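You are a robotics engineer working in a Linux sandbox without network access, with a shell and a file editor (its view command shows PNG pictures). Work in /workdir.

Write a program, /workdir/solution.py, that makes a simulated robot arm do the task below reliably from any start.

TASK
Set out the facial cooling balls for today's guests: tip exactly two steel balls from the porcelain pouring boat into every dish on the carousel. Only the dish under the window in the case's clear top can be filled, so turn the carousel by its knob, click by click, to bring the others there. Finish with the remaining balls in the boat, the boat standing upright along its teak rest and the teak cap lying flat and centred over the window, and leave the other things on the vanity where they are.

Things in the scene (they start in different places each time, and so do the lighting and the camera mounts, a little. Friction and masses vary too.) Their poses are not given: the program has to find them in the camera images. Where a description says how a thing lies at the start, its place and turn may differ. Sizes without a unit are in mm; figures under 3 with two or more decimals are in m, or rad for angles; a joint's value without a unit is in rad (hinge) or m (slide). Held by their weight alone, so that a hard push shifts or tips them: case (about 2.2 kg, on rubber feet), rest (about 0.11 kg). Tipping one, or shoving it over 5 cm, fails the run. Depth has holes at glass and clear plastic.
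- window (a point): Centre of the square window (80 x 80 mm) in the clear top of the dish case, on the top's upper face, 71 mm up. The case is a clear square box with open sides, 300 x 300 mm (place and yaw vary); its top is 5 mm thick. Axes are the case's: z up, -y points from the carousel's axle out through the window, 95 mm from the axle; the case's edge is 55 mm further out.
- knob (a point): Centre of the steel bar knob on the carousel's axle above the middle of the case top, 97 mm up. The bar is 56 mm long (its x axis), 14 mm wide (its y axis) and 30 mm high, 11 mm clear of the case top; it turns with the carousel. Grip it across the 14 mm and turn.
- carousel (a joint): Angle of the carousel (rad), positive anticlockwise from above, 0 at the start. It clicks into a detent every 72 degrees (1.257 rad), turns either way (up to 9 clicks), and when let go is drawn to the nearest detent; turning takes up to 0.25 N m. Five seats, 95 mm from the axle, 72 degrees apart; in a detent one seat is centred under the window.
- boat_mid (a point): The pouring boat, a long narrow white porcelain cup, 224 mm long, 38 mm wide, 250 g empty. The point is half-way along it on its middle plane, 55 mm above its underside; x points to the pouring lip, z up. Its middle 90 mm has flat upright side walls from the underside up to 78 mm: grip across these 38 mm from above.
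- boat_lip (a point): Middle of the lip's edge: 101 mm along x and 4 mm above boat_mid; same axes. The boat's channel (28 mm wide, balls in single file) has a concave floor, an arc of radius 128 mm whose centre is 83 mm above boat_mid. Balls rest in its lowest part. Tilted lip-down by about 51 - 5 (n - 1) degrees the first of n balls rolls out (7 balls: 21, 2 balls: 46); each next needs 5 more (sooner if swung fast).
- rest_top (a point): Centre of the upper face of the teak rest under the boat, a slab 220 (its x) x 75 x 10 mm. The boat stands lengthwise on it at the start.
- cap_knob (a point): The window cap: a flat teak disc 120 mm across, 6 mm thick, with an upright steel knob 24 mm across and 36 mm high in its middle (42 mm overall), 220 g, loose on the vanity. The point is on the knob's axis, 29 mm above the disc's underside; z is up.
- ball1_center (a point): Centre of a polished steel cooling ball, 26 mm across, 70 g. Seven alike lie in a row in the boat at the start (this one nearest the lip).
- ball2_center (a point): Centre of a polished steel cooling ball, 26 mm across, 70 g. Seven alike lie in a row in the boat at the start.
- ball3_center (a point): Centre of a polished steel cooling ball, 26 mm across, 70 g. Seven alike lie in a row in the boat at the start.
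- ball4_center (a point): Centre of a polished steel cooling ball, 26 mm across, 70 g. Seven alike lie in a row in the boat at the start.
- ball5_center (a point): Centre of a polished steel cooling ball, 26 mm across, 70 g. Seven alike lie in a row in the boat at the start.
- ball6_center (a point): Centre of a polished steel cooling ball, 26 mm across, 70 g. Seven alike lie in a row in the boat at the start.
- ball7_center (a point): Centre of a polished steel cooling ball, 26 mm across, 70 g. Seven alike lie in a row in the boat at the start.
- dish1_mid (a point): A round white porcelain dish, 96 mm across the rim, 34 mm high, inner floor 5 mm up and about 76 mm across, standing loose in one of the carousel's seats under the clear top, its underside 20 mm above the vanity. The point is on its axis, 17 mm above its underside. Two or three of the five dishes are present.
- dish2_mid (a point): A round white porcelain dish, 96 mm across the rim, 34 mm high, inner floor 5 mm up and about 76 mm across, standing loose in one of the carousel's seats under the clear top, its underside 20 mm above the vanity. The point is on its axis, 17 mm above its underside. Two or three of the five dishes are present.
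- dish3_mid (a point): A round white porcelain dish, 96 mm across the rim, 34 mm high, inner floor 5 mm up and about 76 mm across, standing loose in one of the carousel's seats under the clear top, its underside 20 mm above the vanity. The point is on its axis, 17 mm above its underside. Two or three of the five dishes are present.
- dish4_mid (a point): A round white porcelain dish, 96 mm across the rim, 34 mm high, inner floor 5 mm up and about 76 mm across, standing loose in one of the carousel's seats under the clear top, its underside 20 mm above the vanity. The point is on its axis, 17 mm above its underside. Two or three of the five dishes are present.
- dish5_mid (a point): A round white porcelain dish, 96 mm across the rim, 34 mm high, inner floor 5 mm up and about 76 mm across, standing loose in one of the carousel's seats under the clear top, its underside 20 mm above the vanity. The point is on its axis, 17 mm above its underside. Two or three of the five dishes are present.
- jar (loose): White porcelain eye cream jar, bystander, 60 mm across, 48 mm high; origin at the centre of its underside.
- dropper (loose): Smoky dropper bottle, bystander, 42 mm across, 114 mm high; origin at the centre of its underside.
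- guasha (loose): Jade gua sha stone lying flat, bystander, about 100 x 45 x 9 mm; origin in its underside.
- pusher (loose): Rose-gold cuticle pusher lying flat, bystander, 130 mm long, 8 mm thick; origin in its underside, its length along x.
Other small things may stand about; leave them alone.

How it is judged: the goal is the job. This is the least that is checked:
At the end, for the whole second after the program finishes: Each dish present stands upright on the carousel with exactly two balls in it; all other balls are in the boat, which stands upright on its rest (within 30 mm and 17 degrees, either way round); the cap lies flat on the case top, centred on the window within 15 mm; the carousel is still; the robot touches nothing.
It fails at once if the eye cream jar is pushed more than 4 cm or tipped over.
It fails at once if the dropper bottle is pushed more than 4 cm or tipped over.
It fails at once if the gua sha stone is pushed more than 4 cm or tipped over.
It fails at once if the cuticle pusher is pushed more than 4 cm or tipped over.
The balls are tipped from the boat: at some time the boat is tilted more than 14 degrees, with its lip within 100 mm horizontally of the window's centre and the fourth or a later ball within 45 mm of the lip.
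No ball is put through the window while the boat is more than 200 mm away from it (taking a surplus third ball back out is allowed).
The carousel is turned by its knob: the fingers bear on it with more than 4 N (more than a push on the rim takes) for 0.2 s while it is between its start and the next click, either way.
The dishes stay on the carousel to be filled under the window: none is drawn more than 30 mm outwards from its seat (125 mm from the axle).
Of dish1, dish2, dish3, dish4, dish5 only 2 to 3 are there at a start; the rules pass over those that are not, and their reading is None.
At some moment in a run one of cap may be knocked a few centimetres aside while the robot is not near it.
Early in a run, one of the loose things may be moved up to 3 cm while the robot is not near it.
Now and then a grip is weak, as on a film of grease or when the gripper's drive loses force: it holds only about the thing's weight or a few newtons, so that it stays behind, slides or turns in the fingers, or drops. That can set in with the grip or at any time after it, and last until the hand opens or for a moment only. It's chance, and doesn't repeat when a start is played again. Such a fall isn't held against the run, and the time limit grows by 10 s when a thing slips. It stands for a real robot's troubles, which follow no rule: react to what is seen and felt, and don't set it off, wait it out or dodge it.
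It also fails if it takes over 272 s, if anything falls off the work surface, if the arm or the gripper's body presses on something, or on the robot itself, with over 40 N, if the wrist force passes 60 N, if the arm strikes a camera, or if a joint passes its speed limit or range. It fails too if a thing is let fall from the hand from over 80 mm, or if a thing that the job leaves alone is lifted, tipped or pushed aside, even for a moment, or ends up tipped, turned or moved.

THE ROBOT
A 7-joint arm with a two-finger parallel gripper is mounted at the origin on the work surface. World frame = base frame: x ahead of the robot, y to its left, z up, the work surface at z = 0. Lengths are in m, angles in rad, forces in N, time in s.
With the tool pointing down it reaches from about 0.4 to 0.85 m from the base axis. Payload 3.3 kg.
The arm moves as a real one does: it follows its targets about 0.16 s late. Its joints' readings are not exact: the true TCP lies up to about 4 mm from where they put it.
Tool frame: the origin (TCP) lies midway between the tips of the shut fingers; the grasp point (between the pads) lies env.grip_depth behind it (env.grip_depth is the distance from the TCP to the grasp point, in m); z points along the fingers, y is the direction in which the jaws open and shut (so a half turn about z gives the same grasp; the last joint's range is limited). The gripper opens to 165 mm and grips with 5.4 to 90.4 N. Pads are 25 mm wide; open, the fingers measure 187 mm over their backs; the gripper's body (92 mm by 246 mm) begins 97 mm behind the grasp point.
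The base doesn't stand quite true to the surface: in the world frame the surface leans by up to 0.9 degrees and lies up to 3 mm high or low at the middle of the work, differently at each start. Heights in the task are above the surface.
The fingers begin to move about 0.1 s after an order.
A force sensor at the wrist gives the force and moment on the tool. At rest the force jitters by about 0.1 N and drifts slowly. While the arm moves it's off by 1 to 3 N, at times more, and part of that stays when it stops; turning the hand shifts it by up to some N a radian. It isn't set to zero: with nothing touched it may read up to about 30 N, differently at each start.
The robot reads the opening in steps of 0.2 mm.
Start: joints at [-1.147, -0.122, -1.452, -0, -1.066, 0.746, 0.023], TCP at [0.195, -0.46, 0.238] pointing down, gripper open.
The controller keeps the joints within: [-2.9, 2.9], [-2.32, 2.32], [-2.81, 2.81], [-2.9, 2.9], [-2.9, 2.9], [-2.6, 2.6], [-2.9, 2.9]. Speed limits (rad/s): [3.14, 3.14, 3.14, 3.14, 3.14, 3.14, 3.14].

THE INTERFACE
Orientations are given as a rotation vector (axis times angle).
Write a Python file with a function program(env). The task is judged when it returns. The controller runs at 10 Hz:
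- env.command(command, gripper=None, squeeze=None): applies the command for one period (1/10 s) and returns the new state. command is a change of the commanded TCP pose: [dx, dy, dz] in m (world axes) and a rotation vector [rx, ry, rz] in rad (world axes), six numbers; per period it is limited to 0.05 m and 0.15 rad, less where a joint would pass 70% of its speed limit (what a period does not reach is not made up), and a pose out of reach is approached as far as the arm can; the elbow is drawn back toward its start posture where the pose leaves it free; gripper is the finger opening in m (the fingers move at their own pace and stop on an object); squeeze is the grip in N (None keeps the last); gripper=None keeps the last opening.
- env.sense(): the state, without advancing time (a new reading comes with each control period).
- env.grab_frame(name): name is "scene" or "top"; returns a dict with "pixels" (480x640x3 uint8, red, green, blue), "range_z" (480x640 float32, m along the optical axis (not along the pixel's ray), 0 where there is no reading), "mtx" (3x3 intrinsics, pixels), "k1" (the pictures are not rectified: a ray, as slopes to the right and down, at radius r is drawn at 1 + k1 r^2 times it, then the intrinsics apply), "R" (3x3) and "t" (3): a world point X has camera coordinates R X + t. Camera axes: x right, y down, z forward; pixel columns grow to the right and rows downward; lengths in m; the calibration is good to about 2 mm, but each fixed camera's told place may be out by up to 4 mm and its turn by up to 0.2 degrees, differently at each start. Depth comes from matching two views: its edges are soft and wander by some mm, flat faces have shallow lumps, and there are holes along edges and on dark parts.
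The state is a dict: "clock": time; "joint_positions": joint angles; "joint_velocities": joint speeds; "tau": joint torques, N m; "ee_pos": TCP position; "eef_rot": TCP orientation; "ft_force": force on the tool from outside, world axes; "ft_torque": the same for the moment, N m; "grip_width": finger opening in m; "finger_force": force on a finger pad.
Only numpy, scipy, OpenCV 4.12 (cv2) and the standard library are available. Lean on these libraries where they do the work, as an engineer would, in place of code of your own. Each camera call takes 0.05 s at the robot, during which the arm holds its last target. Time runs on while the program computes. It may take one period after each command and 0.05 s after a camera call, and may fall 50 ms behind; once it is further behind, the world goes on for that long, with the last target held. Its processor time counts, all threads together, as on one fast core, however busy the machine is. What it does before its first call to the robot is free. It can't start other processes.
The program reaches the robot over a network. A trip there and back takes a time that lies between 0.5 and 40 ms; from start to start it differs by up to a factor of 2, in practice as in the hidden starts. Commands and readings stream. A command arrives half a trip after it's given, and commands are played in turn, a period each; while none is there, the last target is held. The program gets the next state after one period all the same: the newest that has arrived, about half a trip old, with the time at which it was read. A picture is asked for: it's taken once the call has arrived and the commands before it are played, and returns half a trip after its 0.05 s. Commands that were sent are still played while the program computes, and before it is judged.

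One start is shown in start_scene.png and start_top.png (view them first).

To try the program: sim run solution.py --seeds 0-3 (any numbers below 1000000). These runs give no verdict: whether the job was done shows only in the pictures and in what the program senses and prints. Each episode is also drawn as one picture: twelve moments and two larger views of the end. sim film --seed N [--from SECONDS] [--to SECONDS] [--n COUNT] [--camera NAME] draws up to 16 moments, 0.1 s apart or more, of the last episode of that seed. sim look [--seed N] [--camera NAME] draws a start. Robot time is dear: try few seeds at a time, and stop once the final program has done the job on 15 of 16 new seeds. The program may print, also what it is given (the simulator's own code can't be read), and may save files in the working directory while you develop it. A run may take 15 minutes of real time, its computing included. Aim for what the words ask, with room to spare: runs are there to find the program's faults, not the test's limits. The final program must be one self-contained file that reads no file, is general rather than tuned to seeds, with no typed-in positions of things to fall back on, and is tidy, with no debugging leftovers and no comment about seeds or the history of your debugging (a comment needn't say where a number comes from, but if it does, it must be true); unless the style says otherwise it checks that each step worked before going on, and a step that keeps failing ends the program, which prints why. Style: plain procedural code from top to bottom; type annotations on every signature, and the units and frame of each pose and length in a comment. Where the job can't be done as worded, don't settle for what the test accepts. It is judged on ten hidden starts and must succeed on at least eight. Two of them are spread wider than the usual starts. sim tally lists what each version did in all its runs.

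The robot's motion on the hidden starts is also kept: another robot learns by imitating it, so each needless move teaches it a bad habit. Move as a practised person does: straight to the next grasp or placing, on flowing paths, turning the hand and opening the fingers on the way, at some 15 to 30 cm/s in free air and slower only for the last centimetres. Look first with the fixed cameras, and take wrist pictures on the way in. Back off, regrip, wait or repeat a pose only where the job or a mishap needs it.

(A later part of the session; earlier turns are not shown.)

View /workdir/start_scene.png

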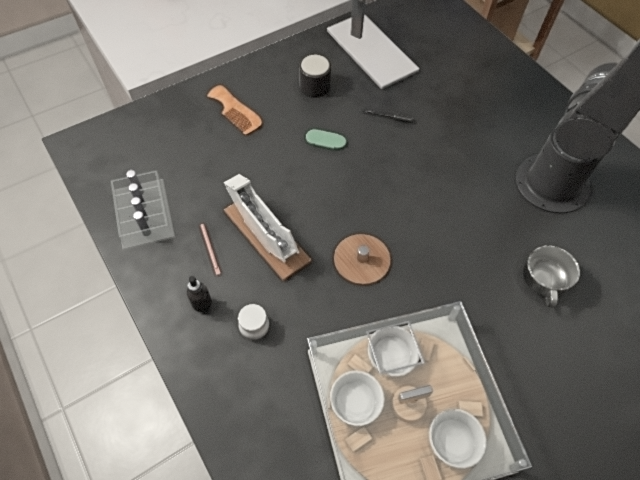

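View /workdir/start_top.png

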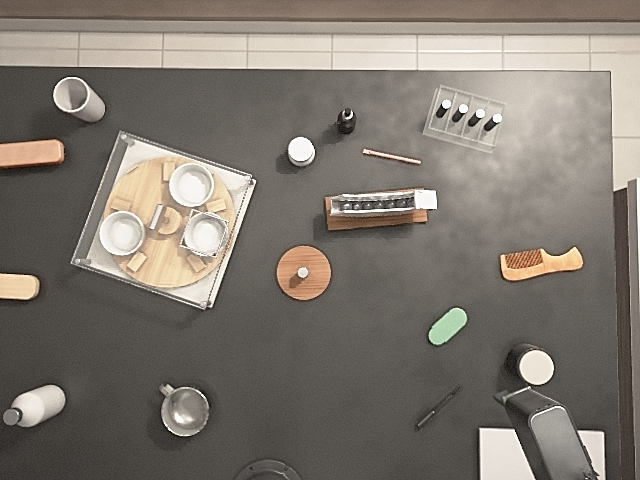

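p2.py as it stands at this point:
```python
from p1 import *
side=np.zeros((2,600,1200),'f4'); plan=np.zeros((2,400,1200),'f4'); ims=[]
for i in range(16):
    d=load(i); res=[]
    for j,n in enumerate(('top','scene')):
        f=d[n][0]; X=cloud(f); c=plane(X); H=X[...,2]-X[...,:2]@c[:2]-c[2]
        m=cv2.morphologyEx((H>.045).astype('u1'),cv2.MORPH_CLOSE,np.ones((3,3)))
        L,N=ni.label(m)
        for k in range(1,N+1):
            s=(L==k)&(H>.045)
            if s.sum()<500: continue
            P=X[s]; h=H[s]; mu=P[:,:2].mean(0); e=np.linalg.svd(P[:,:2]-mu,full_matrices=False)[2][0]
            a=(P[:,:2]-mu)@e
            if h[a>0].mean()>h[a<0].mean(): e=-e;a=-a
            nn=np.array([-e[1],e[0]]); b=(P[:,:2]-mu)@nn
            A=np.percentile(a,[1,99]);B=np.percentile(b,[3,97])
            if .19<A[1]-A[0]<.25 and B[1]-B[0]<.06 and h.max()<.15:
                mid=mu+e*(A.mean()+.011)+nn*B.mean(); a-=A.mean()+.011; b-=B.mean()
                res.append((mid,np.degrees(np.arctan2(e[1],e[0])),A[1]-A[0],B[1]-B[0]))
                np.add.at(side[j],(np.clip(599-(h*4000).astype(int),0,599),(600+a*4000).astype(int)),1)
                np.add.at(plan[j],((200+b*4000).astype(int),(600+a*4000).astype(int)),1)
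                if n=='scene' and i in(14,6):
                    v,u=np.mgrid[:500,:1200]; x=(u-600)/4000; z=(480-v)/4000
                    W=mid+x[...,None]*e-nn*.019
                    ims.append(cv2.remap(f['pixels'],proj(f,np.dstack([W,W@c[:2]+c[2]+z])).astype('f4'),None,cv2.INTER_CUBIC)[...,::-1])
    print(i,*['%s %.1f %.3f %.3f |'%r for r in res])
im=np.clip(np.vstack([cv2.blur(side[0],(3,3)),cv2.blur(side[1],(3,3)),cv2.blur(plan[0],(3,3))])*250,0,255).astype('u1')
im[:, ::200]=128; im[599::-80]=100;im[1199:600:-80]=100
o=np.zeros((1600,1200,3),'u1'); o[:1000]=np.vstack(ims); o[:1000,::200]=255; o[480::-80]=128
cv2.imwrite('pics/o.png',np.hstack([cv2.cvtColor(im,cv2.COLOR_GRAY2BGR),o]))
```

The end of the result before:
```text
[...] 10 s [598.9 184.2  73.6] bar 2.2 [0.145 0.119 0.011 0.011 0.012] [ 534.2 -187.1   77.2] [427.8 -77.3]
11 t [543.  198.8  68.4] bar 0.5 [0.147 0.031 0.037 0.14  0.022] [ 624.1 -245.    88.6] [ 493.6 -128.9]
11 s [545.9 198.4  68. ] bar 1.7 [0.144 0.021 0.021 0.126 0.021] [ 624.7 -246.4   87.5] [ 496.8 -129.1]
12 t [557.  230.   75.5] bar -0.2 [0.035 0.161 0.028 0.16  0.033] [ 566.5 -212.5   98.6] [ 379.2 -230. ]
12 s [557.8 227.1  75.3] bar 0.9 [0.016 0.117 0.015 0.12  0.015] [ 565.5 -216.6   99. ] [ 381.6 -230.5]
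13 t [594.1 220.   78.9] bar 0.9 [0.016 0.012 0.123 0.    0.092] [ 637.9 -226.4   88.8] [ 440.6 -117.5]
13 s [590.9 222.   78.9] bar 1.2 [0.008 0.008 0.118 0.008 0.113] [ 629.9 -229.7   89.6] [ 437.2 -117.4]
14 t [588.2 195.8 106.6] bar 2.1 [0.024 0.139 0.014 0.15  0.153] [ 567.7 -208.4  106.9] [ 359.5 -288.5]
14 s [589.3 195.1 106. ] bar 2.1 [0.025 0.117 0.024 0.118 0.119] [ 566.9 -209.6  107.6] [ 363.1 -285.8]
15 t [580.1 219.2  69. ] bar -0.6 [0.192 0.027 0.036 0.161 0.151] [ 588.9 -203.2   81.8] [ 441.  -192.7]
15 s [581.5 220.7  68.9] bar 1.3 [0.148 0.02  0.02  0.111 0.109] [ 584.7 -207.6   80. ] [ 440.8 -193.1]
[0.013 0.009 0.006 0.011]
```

```bash
cd /workdir; cat > wrap.py <<'E'


import pickle as _pk, os as _os, time as _tm
_prog = program
class _Env:
    def __init__(s, env): s.e=env; s.grip_depth=env.grip_depth; s.log=[]; s.frames=[]; s.notes=[]
    def sense(s): return s.e.sense()
    def command(s, c, gripper=None, squeeze=None):
        r=s.e.command(c, gripper=gripper, squeeze=squeeze); s.log.append(dict(r,cmd=np.array(c),g=gripper)); return r
    def grab_frame(s, n):
        f=s.e.grab_frame(n); s.frames.append((s.e.sense()['clock'],n,f)); return f
def program(env):
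    e=_Env(env)
    import builtins
    globals()['print']=lambda *a,**k: builtins.print('%6.1f'%env.sense()['clock'],*a,**k)
    np.set_printoptions(precision=4,suppress=True,linewidth=200)
    try: _prog(e)
    finally:
        for n in ('scene','top'): e.grab_frame(n)
        name='data/r_%d.pkl'%(int(abs(e.frames[0][2]['t'][0])*1e7))
        for t,n,f in e.frames: f['range_z']=f['range_z'].astype('f4')
        _pk.dump((e.log,e.frames),open(name,'wb')); builtins.print(name)
E
cat > go.sh <<'E'
#!/bin/bash
# go.sh file seeds
cat $1 wrap.py > dev_$1; sim run dev_$1 --seeds $2 > o.txt
python3 - <<'P'
import re,os
t=open('o.txt').read()
for blk in re.split(r'(?m)^(?=seed \d+:)',t):
    m=re.match(r'seed (\d+):.*?(data/r_\d+.pkl)',blk,re.S)
    if m: os.rename(m[2],f'data/run{m[1]}.pkl')
print(t)
P
E
chmod +x go.sh
cat > c_move.py <<'E'


# ---------------------------------------------------------------- moving

@dataclass
class Robot:
    """The link to the robot, and what has been measured and ordered so far."""
    env: Any
    cameras: dict[str, Camera]
    tilt: Rotation                  # table axes -> base axes
    origin: Array                   # m, base frame: origin of the table frame
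    state: dict                     # newest reading
    pose: Array = field(default_factory=lambda: np.zeros(5))    # last ordered pose


def look(robot: Robot, name: str) -> View:
    """Take a picture."""
    return make_view(robot.cameras[name], robot.env.grab_frame(name))


def tcp_of(robot: Robot, pose: Array) -> tuple[Array, Rotation]:
    """The TCP's place (m) and orientation in the base frame, for a pose."""
    turn = robot.tilt * Rotation.from_euler("ZYX", [pose[3], pose[4], np.pi])
    return robot.origin + robot.tilt.apply(pose[:3]) + turn.apply([0, 0, robot.env.grip_depth]), turn


def measured_pose(robot: Robot) -> Array:
    """The pose according to the joints' readings."""
    turn = Rotation.from_rotvec(robot.state["eef_rot"])
    grasp = robot.state["ee_pos"] - turn.apply([0, 0, robot.env.grip_depth])
    heading, lean, _ = (robot.tilt.inv() * turn).as_euler("ZYX")
    return np.r_[robot.tilt.inv().apply(grasp - robot.origin), robot.pose[3] + wrap(heading - robot.pose[3]), lean]


def step(robot: Robot, pose: Array, opening: float | None = None, squeeze: float | None = None) -> None:
    """Order a pose, and optionally a finger opening (m) and a grip (N), for one period."""
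    old_place, old_turn = tcp_of(robot, robot.pose)
    new_place, new_turn = tcp_of(robot, pose)
    change = np.r_[new_place - old_place, (new_turn * old_turn.inv()).as_rotvec()]
    robot.state = robot.env.command(change, gripper=opening, squeeze=squeeze)
    robot.pose = np.array(pose)


def plan(start: Array, legs: list[tuple[Array, float]], blend: float, turn_rate: float = 1.2) -> Array:
    """One pose per period along legs (end pose, speed in m/s), turning at up to turn_rate (rad/s).

    A moving average over the time blend (s) rounds the corners and ramps the speed.
    """
    poses, times = [start], [0.0]
    for pose, speed in legs:
        change = pose - poses[-1]
        times.append(times[-1] + max(np.linalg.norm(change[:3]) / speed, np.linalg.norm(change[3:]) / turn_rate, 1e-3))
        poses.append(pose)
    ticks = np.arange(1, np.ceil((times[-1] + blend) / PERIOD) + 1) * PERIOD
    window = ticks[:, None] - np.linspace(0, blend, 25)
    return np.column_stack([np.interp(window, times, values).mean(axis=1) for values in np.transpose(poses)])
E
cat > x1.py <<'E'

def program(env):
    st=env.sense(); fr={n:env.grab_frame(n) for n in CAMERAS}
    L={n:level_camera(n,fr[n]) for n in CAMERAS}
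    pl=np.mean([L[n][1] for n in CAMERAS],axis=0)
    r=Robot(env,{n:L[n][0] for n in CAMERAS},table_tilt(pl),np.array([0,0,pl[2]]),st); r.pose=measured_pose(r)
    V={n:make_view(r.cameras[n],fr[n]) for n in CAMERAS}
    C=[find_case(V[n])[0] for n in CAMERAS]; case=np.mean(C,axis=0)
    boat=find_boat(V['top']); boat[:2]+=case[:2]-C[0][:2]
    print(case,boat,r.pose)
    def go(legs,blend=.5,op=None,rate=1.2):
        for p in plan(r.pose,legs,blend,rate): step(r,p,op)
    def hold(n,op=None,sq=None):
        for _ in range(n): step(r,r.pose,op,sq)
    L0=np.radians(-20)
    g=np.r_[boat[:2],.065,boat[2],L0]; up=np.array([0,0,1,0,0.])
    go([(g+.09*up,.28),(g+.02*up,.2),(g,.1)],op=.075); hold(2); print('at',measured_pose(r)-g)
    hold(10,0,70); print('closed',r.state['grip_width'],r.state['finger_force'],measured_pose(r)-g)
    hull=np.array([[.105,-.003],[.045,-.055]])
    def pp(t):
        c,s=np.cos(t),np.sin(t); low=(-hull[:,0]*s+hull[:,1]*c).min()
        return np.r_[seat_xy(case,0)-unit(boat[2])*(.02+.101*c+.004*s),CASE_TOP+.012-low,boat[2],L0+t]
    t=np.radians(13)
    go([(g+.085*up,.15),(pp(t),.2)],.8); hold(5); print('pour',measured_pose(r)-r.pose)
    k=0
    while t<np.radians(50):
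        t+=np.radians(.25); step(r,pp(t)); k+=1
        if k%25==0: look(r,'scene'); look(r,'top')
    go([(pp(.3)+.01*up,.2),(g+.085*up,.2),(g+.01*up,.15),(g-.002*up,.03)],.8); hold(4); hold(5,.075)
    look(r,'scene'); look(r,'top')
    h=case[2]+np.pi/2; kp=np.r_[case[:2],KNOB_Z,h,0]
    go([(g+.11*up,.25),(kp+.06*up,.28),(kp,.12)],op=.05); hold(2); print('at knob',measured_pose(r)-kp)
    hold(10,0,40); print('closed',r.state['grip_width'],r.state['finger_force'],measured_pose(r)-kp)
    k2=kp.copy(); k2[3]-=CLICK
    go([(k2,.1)],rate=.8); hold(6); look(r,'scene'); hold(5,.05); go([(k2+.06*up,.2),(g+.1*up,.28)])
    print([find_case(look(r,n)) for n in CAMERAS])
E
cat a_head.py b_see.py c_move.py x1.py > e1.py; ./go.sh e1.py 3-4
```

```text
seed 3: ran (39.18 s, 0.14 s of it while the program computed)
  peaks (forces smoothed over 0.04 s; joint_speed as a share of its limit): {'wrist_N': 9.62, 'joint_speed': 0.28}
  printed:
       0.2 [0.5452 0.1823 1.6388] [ 0.6436 -0.2262  1.3339] [ 0.2003 -0.4584  0.2571  1.9736 -0.0089]
       3.3 at [-0.0011 -0.0019  0.0033 -0.0023  0.0047]
       4.3 closed 0.037698 67.30371236801147 [-0.0008 -0.0017  0.0028 -0.0017  0.0045]
       7.4 pour [-0.0014 -0.0028  0.0024 -0.0026  0.0065]
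      30.8 at knob [-0.0011 -0.0027  0.0031 -0.004   0.0043]
      31.8 closed 0.013908 40.05261540412903 [-0.001   0.0006  0.0026 -0.0006  0.0062]
      37.6 [(array([0.5462, 0.1811, 1.6351]), np.float64(-1.2024028160761335)), (array([0.5456, 0.1838, 1.6255]), np.float64(-1.2130619448605926))]
    data/r_1100363.pkl
seed 4: ran (39.93 s)
  peaks (forces smoothed over 0.04 s; joint_speed as a share of its limit): {'wrist_N': 8.43, 'joint_speed': 0.29}
  printed:
       0.1 [0.5955 0.2006 1.2281] [ 0.5871 -0.324   1.5696] [ 0.1914 -0.4604  0.24    1.9691 -0.0031]
       2.9 at [ 0.001  -0.0012  0.0033  0.0016  0.0047]
       3.9 closed 0.037698 69.91296887397766 [ 0.0013 -0.0005  0.0028  0.0029  0.0048]
       7.4 pour [ 0.0009 -0.0011  0.0025  0.0017  0.0049]
      31.4 at knob [ 0.0012 -0.0011  0.0029  0.0021  0.0045]
      32.4 closed 0.013908 39.948742389678955 [ 0.0013 -0.0006  0.0027  0.0026  0.0051]
      38.5 [(array([0.5952, 0.1995, 1.2329]), np.float64(1.5124974321468605)), (array([0.5957, 0.202 , 1.226 ]), np.float64(1.501036379970455))]
    data/r_1127834.pkl
seed 3 drawn, picture: /workdir/pics/film_18_3.png
seed 4 drawn, picture: /workdir/pics/film_18_4.png
2 run
```

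```bash
cd /workdir; cat > pl.py <<'E'
import pickle,numpy as np,cv2,sys
from scipy.spatial.transform import Rotation as Ro
def run(i): return pickle.load(open(f'data/run{i}.pkl','rb'))
def plot(t,series,W=1800,H=230):
    out=[]
    for name,Y in series:
        Y=np.array(Y).reshape(len(t),-1); im=np.full((H,W,3),255,'u1'); lo,hi=Y.min(),Y.max()+1e-9
        X=(t-t[0])/(t[-1]-t[0])*(W-70)+60
        for s in range(int(t[0])+1,int(t[-1])+1,max(1,int((t[-1]-t[0])/40))):
            x=int(np.interp(s,t,X)); cv2.line(im,(x,0),(x,H),(225,)*3); cv2.putText(im,str(s),(x,H-3),0,.4,(0,0,0))
        for v in np.linspace(lo,hi,5):
            y=int(H-15-(v-lo)/(hi-lo)*(H-30)); cv2.line(im,(60,y),(W,y),(225,)*3); cv2.putText(im,'%.3f'%v,(0,y),0,.4,(0,0,0))
        for k in range(Y.shape[1]):
            P=np.c_[X,H-15-(Y[:,k]-lo)/(hi-lo)*(H-30)].astype('i4'); c=[(0,0,220),(0,150,0),(220,0,0),(0,0,0),(200,0,200),(0,160,200),(120,120,0)][k]
            cv2.polylines(im,[P],False,c,1,cv2.LINE_AA)
            if len(t)<400:
              for p in P: cv2.circle(im,tuple(map(int,p)),2,c,-1)
        cv2.putText(im,name,(70,14),0,.5,(0,0,0)); out.append(im)
    return np.vstack(out)
def show(i,a,b):
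    log,fr=run(i); f0=log[0]; log=[l for l in log if a<=l['clock']<=b]; g=lambda k:np.array([l[k] for l in log]); t=g('clock')
    R=Ro.from_rotvec(g('eef_rot')); F=g('ft_force')-f0['ft_force']; T=R.inv().apply(g('ft_torque')-f0['ft_torque'])
    return plot(t,[('lean',R.as_euler('ZYX')[:,1]*57.3),('Fxy',F[:,:2]),('Fz',F[:,2]),('Ttool',T),('width',g('grip_width')*1000),('ff',g('finger_force'))],H=170)
if __name__=='__main__':
    cv2.imwrite('pics/o.png',np.vstack([show(int(s),float(sys.argv[2]),float(sys.argv[3])) for s in sys.argv[1].split(',')]))
E
python3 pl.py 3 7 24; cp pics/o.png pics/o1.png;  python3 pl.py 4 0 40
python3 - <<'E'
from pl import *
log,fr=run(3)
S=[f['pixels'][170:410,260:500,::-1] for t,n,f in fr if n=='scene'][1:9]
T=[f['pixels'][120:360,130:370,::-1] for t,n,f in fr if n=='top'][1:9]
cv2.imwrite('pics/o2.png',cv2.resize(np.vstack([np.hstack(S[:4]),np.hstack(S[4:8]),np.hstack(T[:8:2])]),None,fx=2,fy=2))
E
```

View /workdir/pics/film_18_3.png

View /workdir/pics/o1.png

View /workdir/pics/o.png

View /workdir/pics/o2.png

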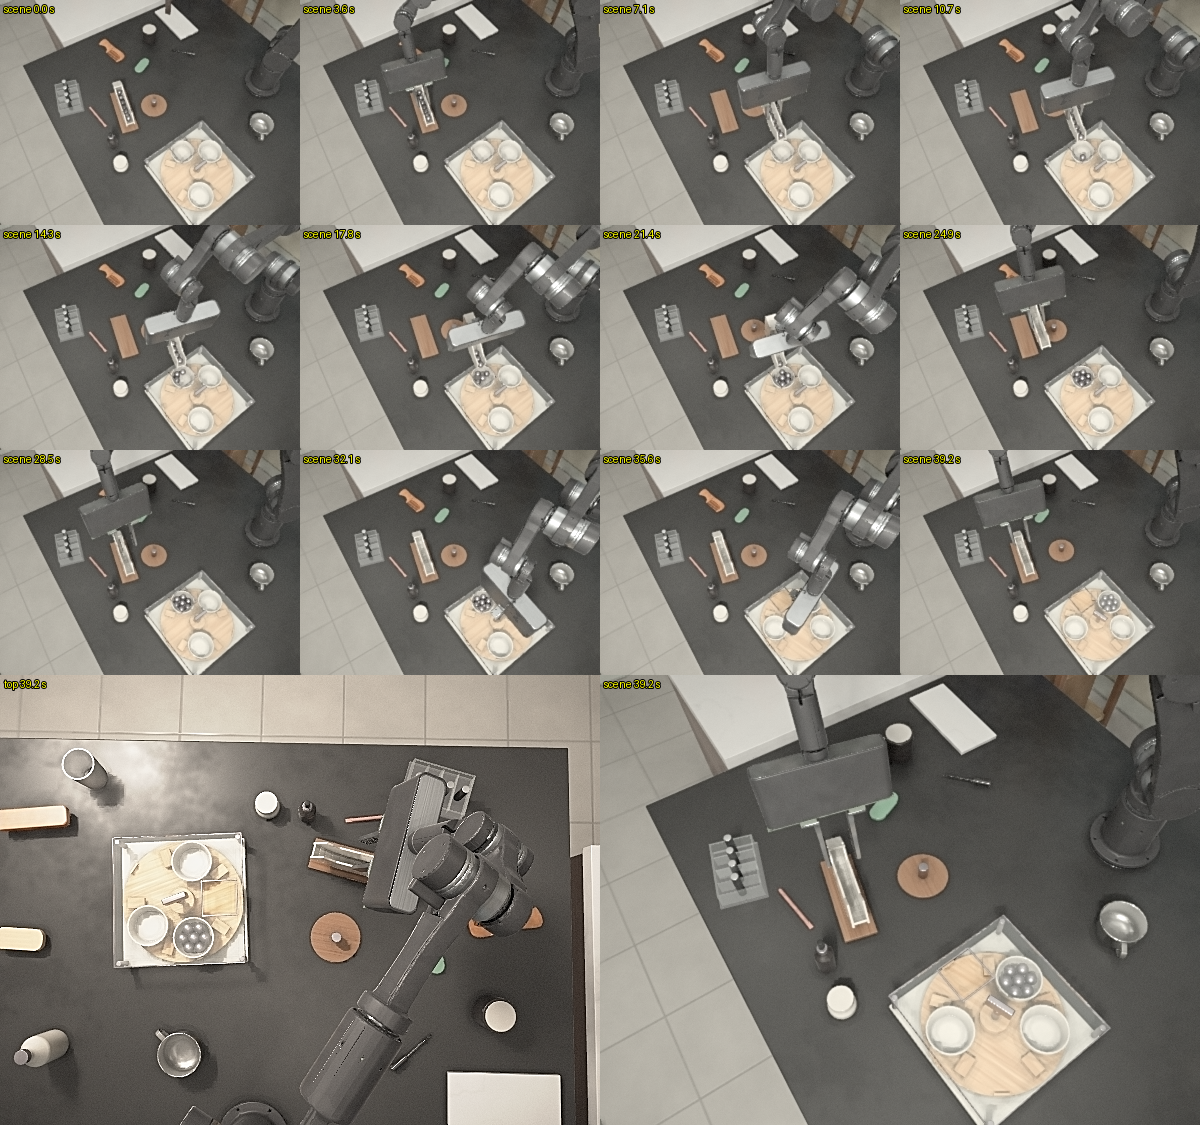

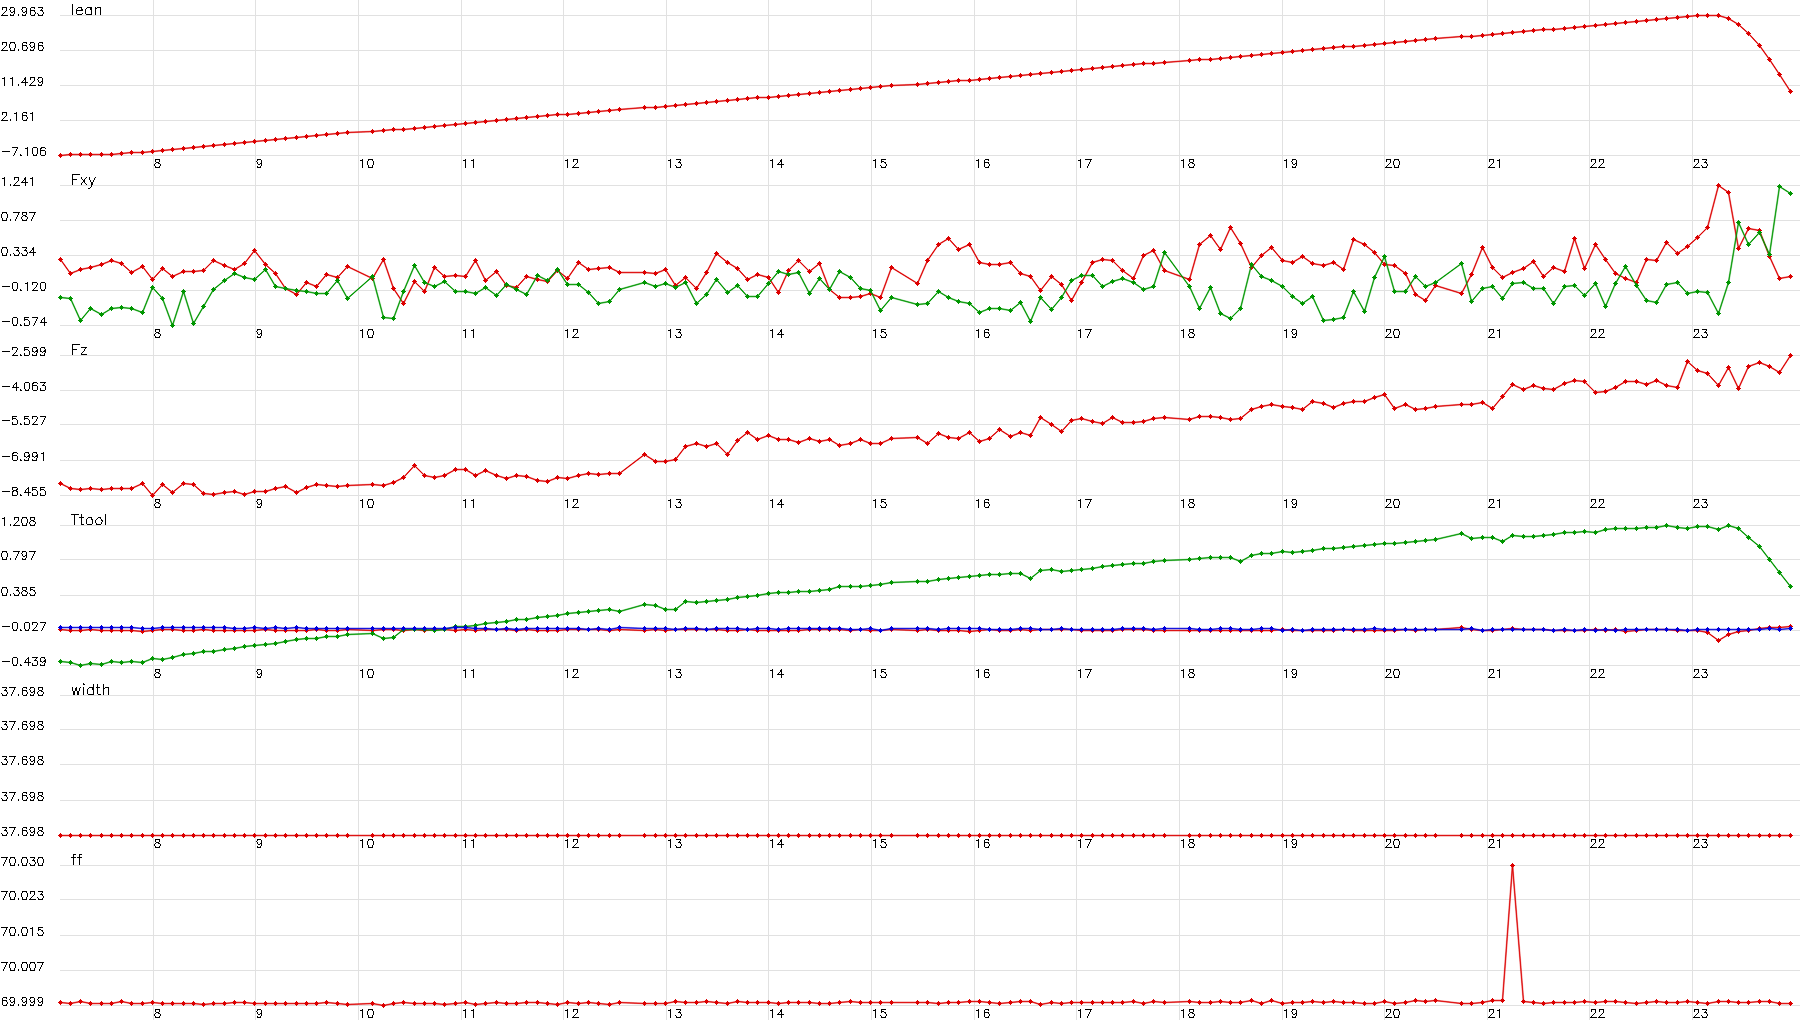

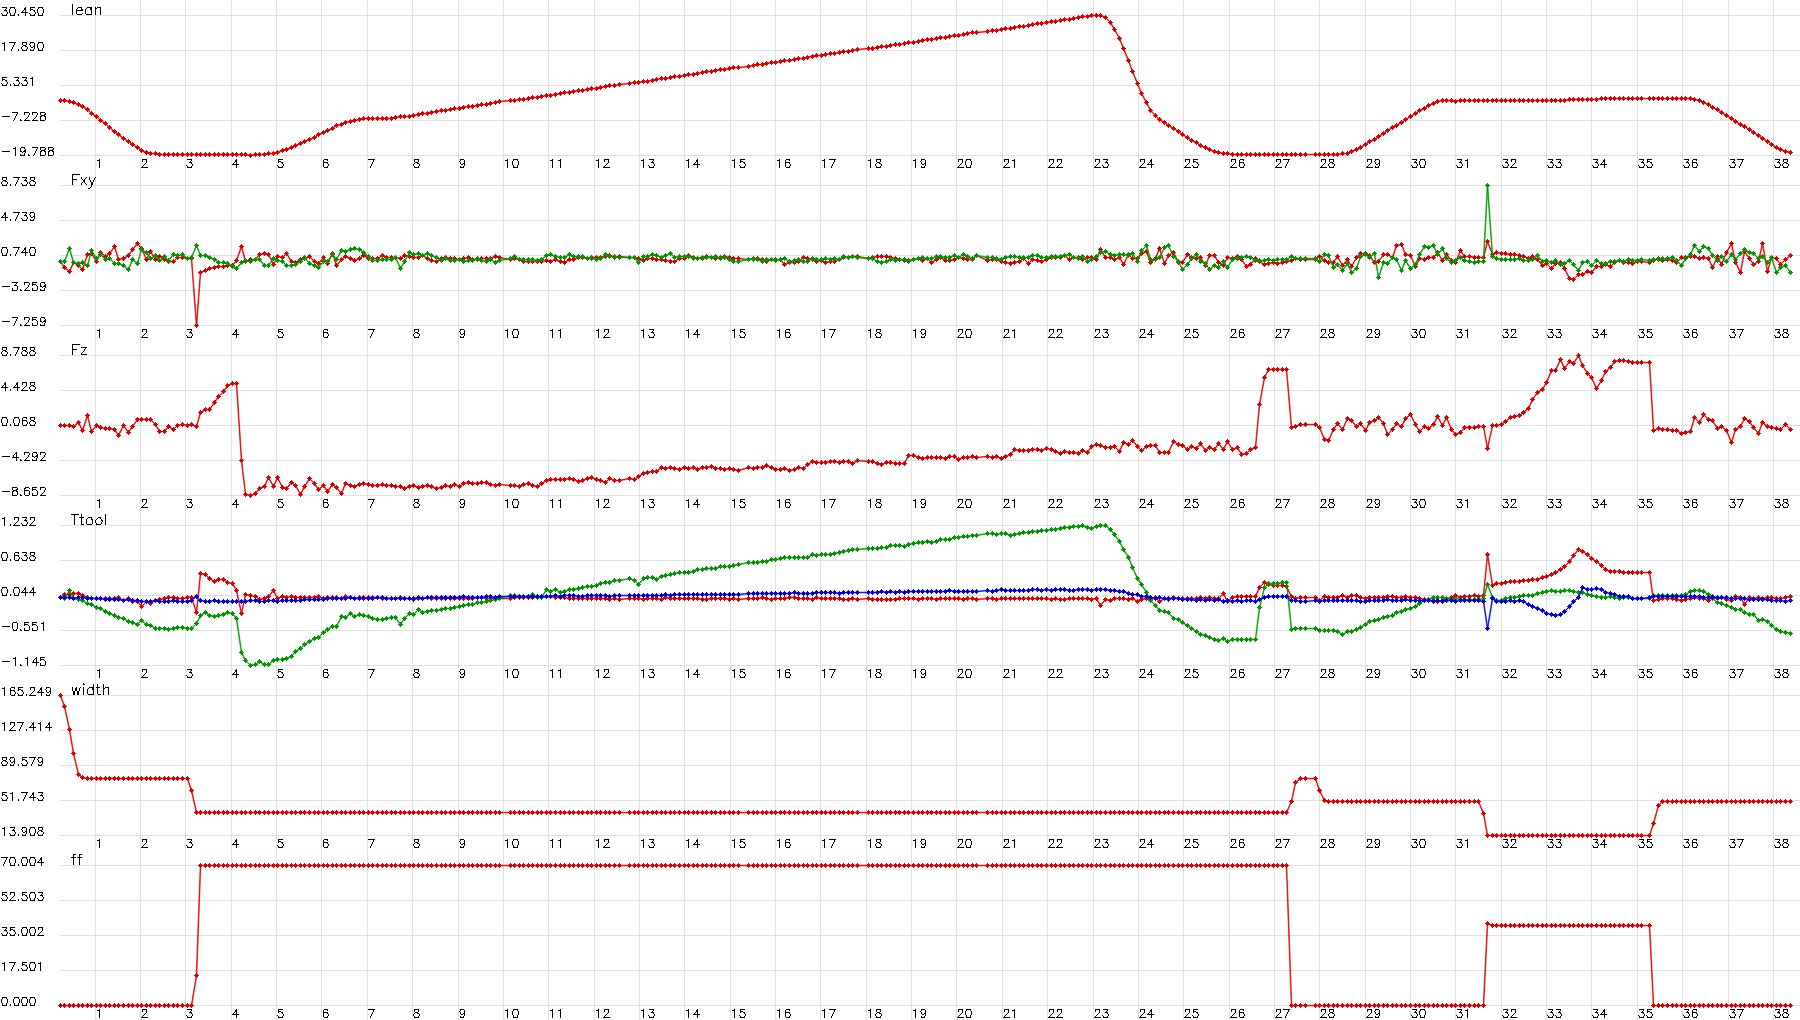

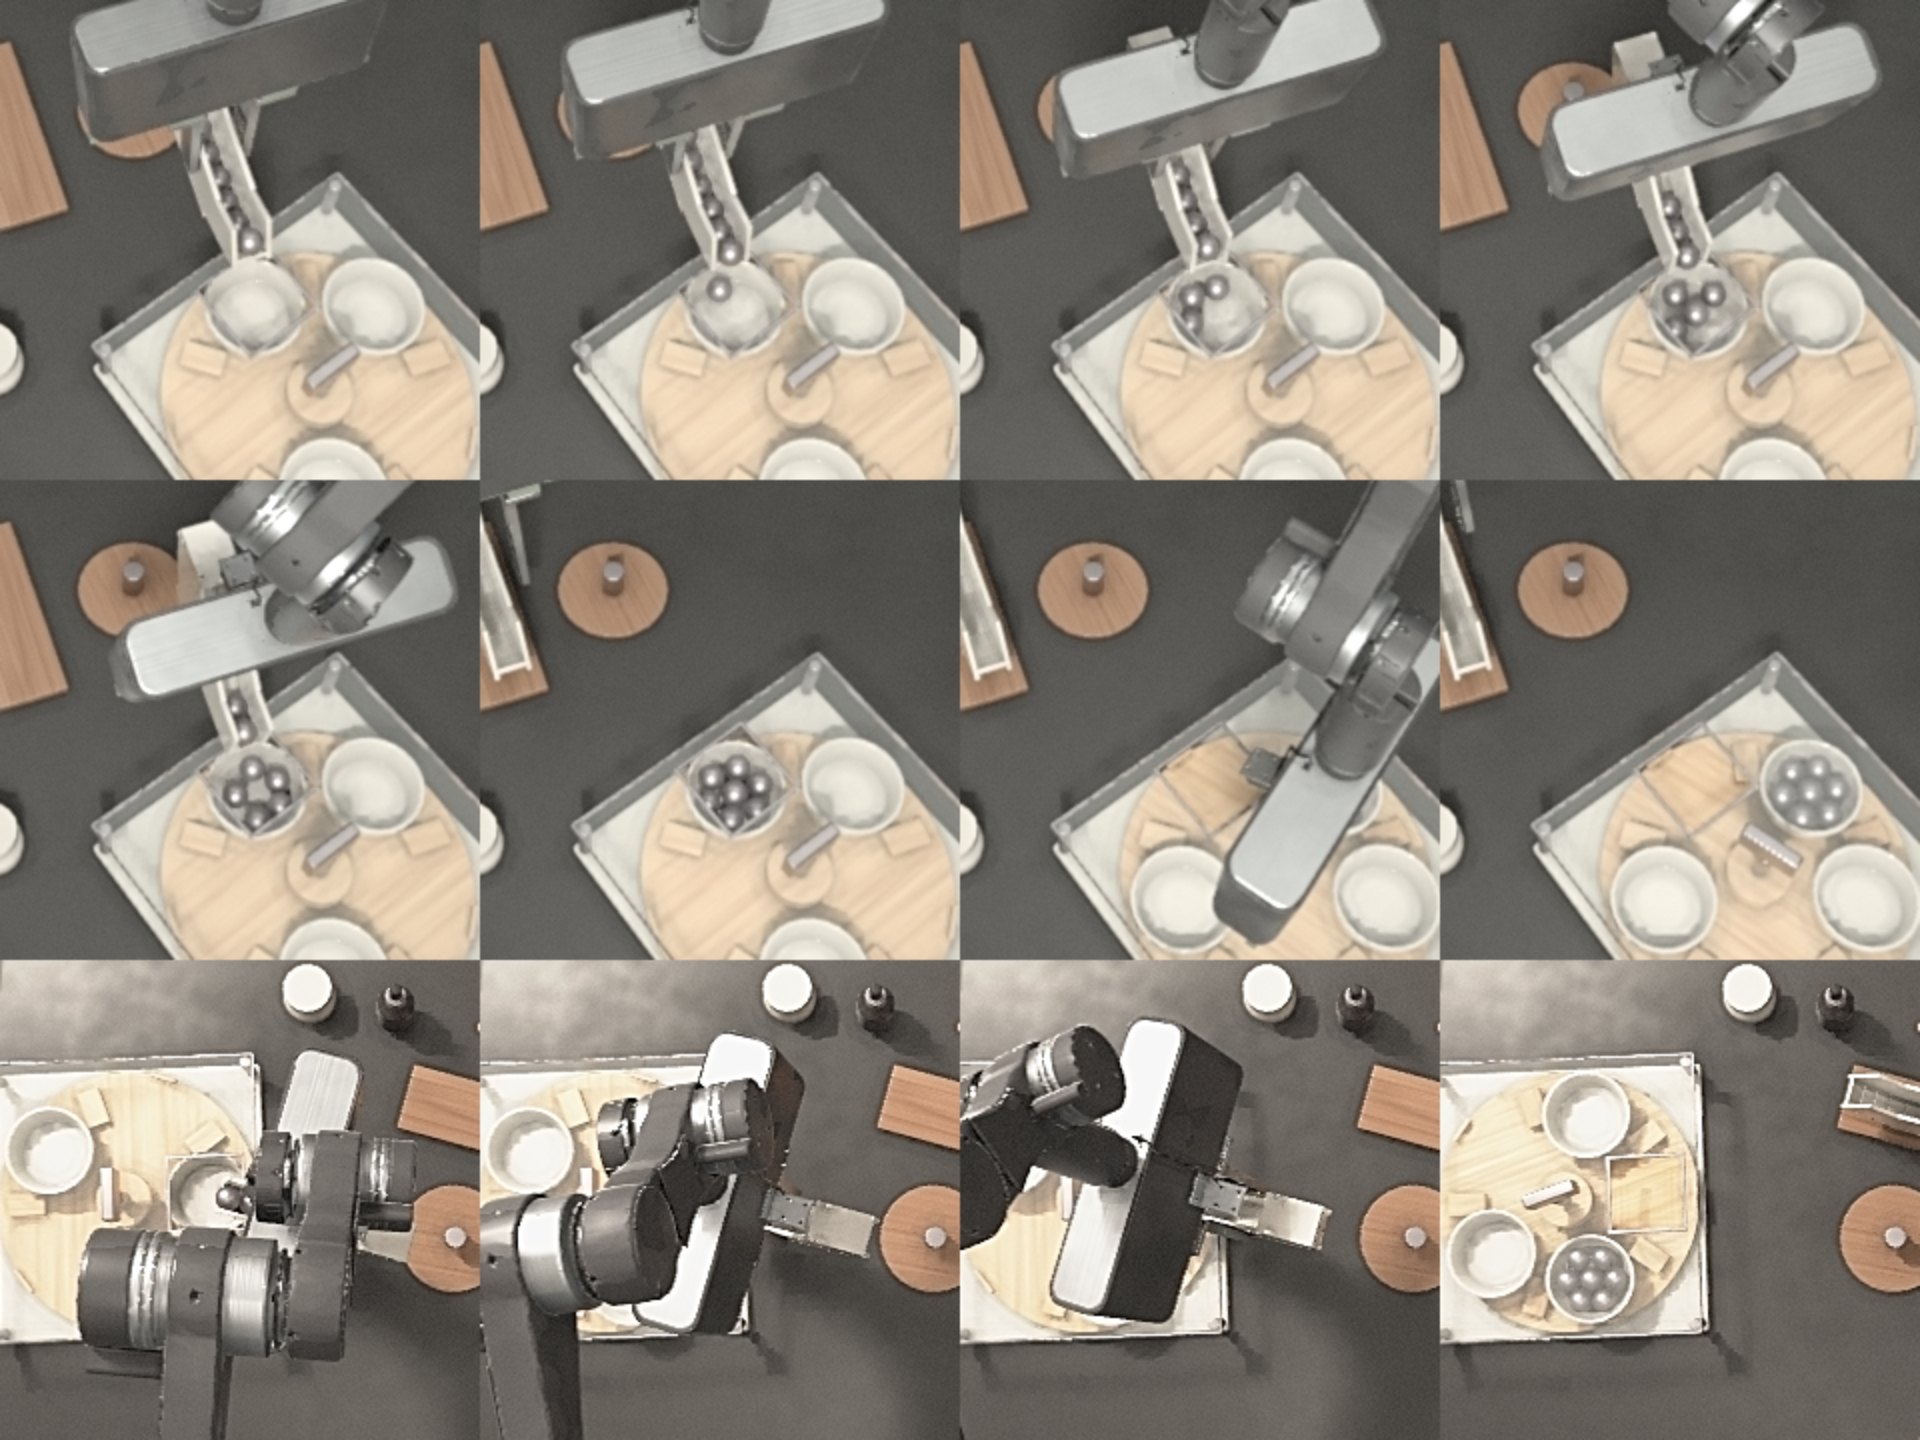

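```bash
cd /workdir; python3 - <<'E'
from pl import *
o=[]
for i in (3,4):
    log,fr=run(i); f0=log[0]; log=[l for l in log if 8<=l['clock']<=23]; g=lambda k:np.array([l[k] for l in log]); t=g('clock')
    R=Ro.from_rotvec(g('eef_rot')); F=g('ft_force')-f0['ft_force']; T=R.inv().apply(g('ft_torque')); e=R.as_euler('ZYX'); lean=e[:,1]
    Fa=F[:,0]*np.cos(e[:,0])+F[:,1]*np.sin(e[:,0])
    ty=T[:,1]-np.polyval(np.polyfit(lean,T[:,1],2),lean)
    o.append(plot(t,[('Fz',F[:,2]),('Ty',ty),('Fa',Fa),('tau4',g('tau')[:,3]-np.polyval(np.polyfit(lean,g('tau')[:,3],2),lean))],H=200))
cv2.imwrite('pics/o.png',np.vstack(o))
E
sim film --seed 4 --from 12.3 --to 13.8 --n 16 --camera scene
```

View /workdir/pics/o.png

```text
picture: /workdir/pics/part_0_4.png
```

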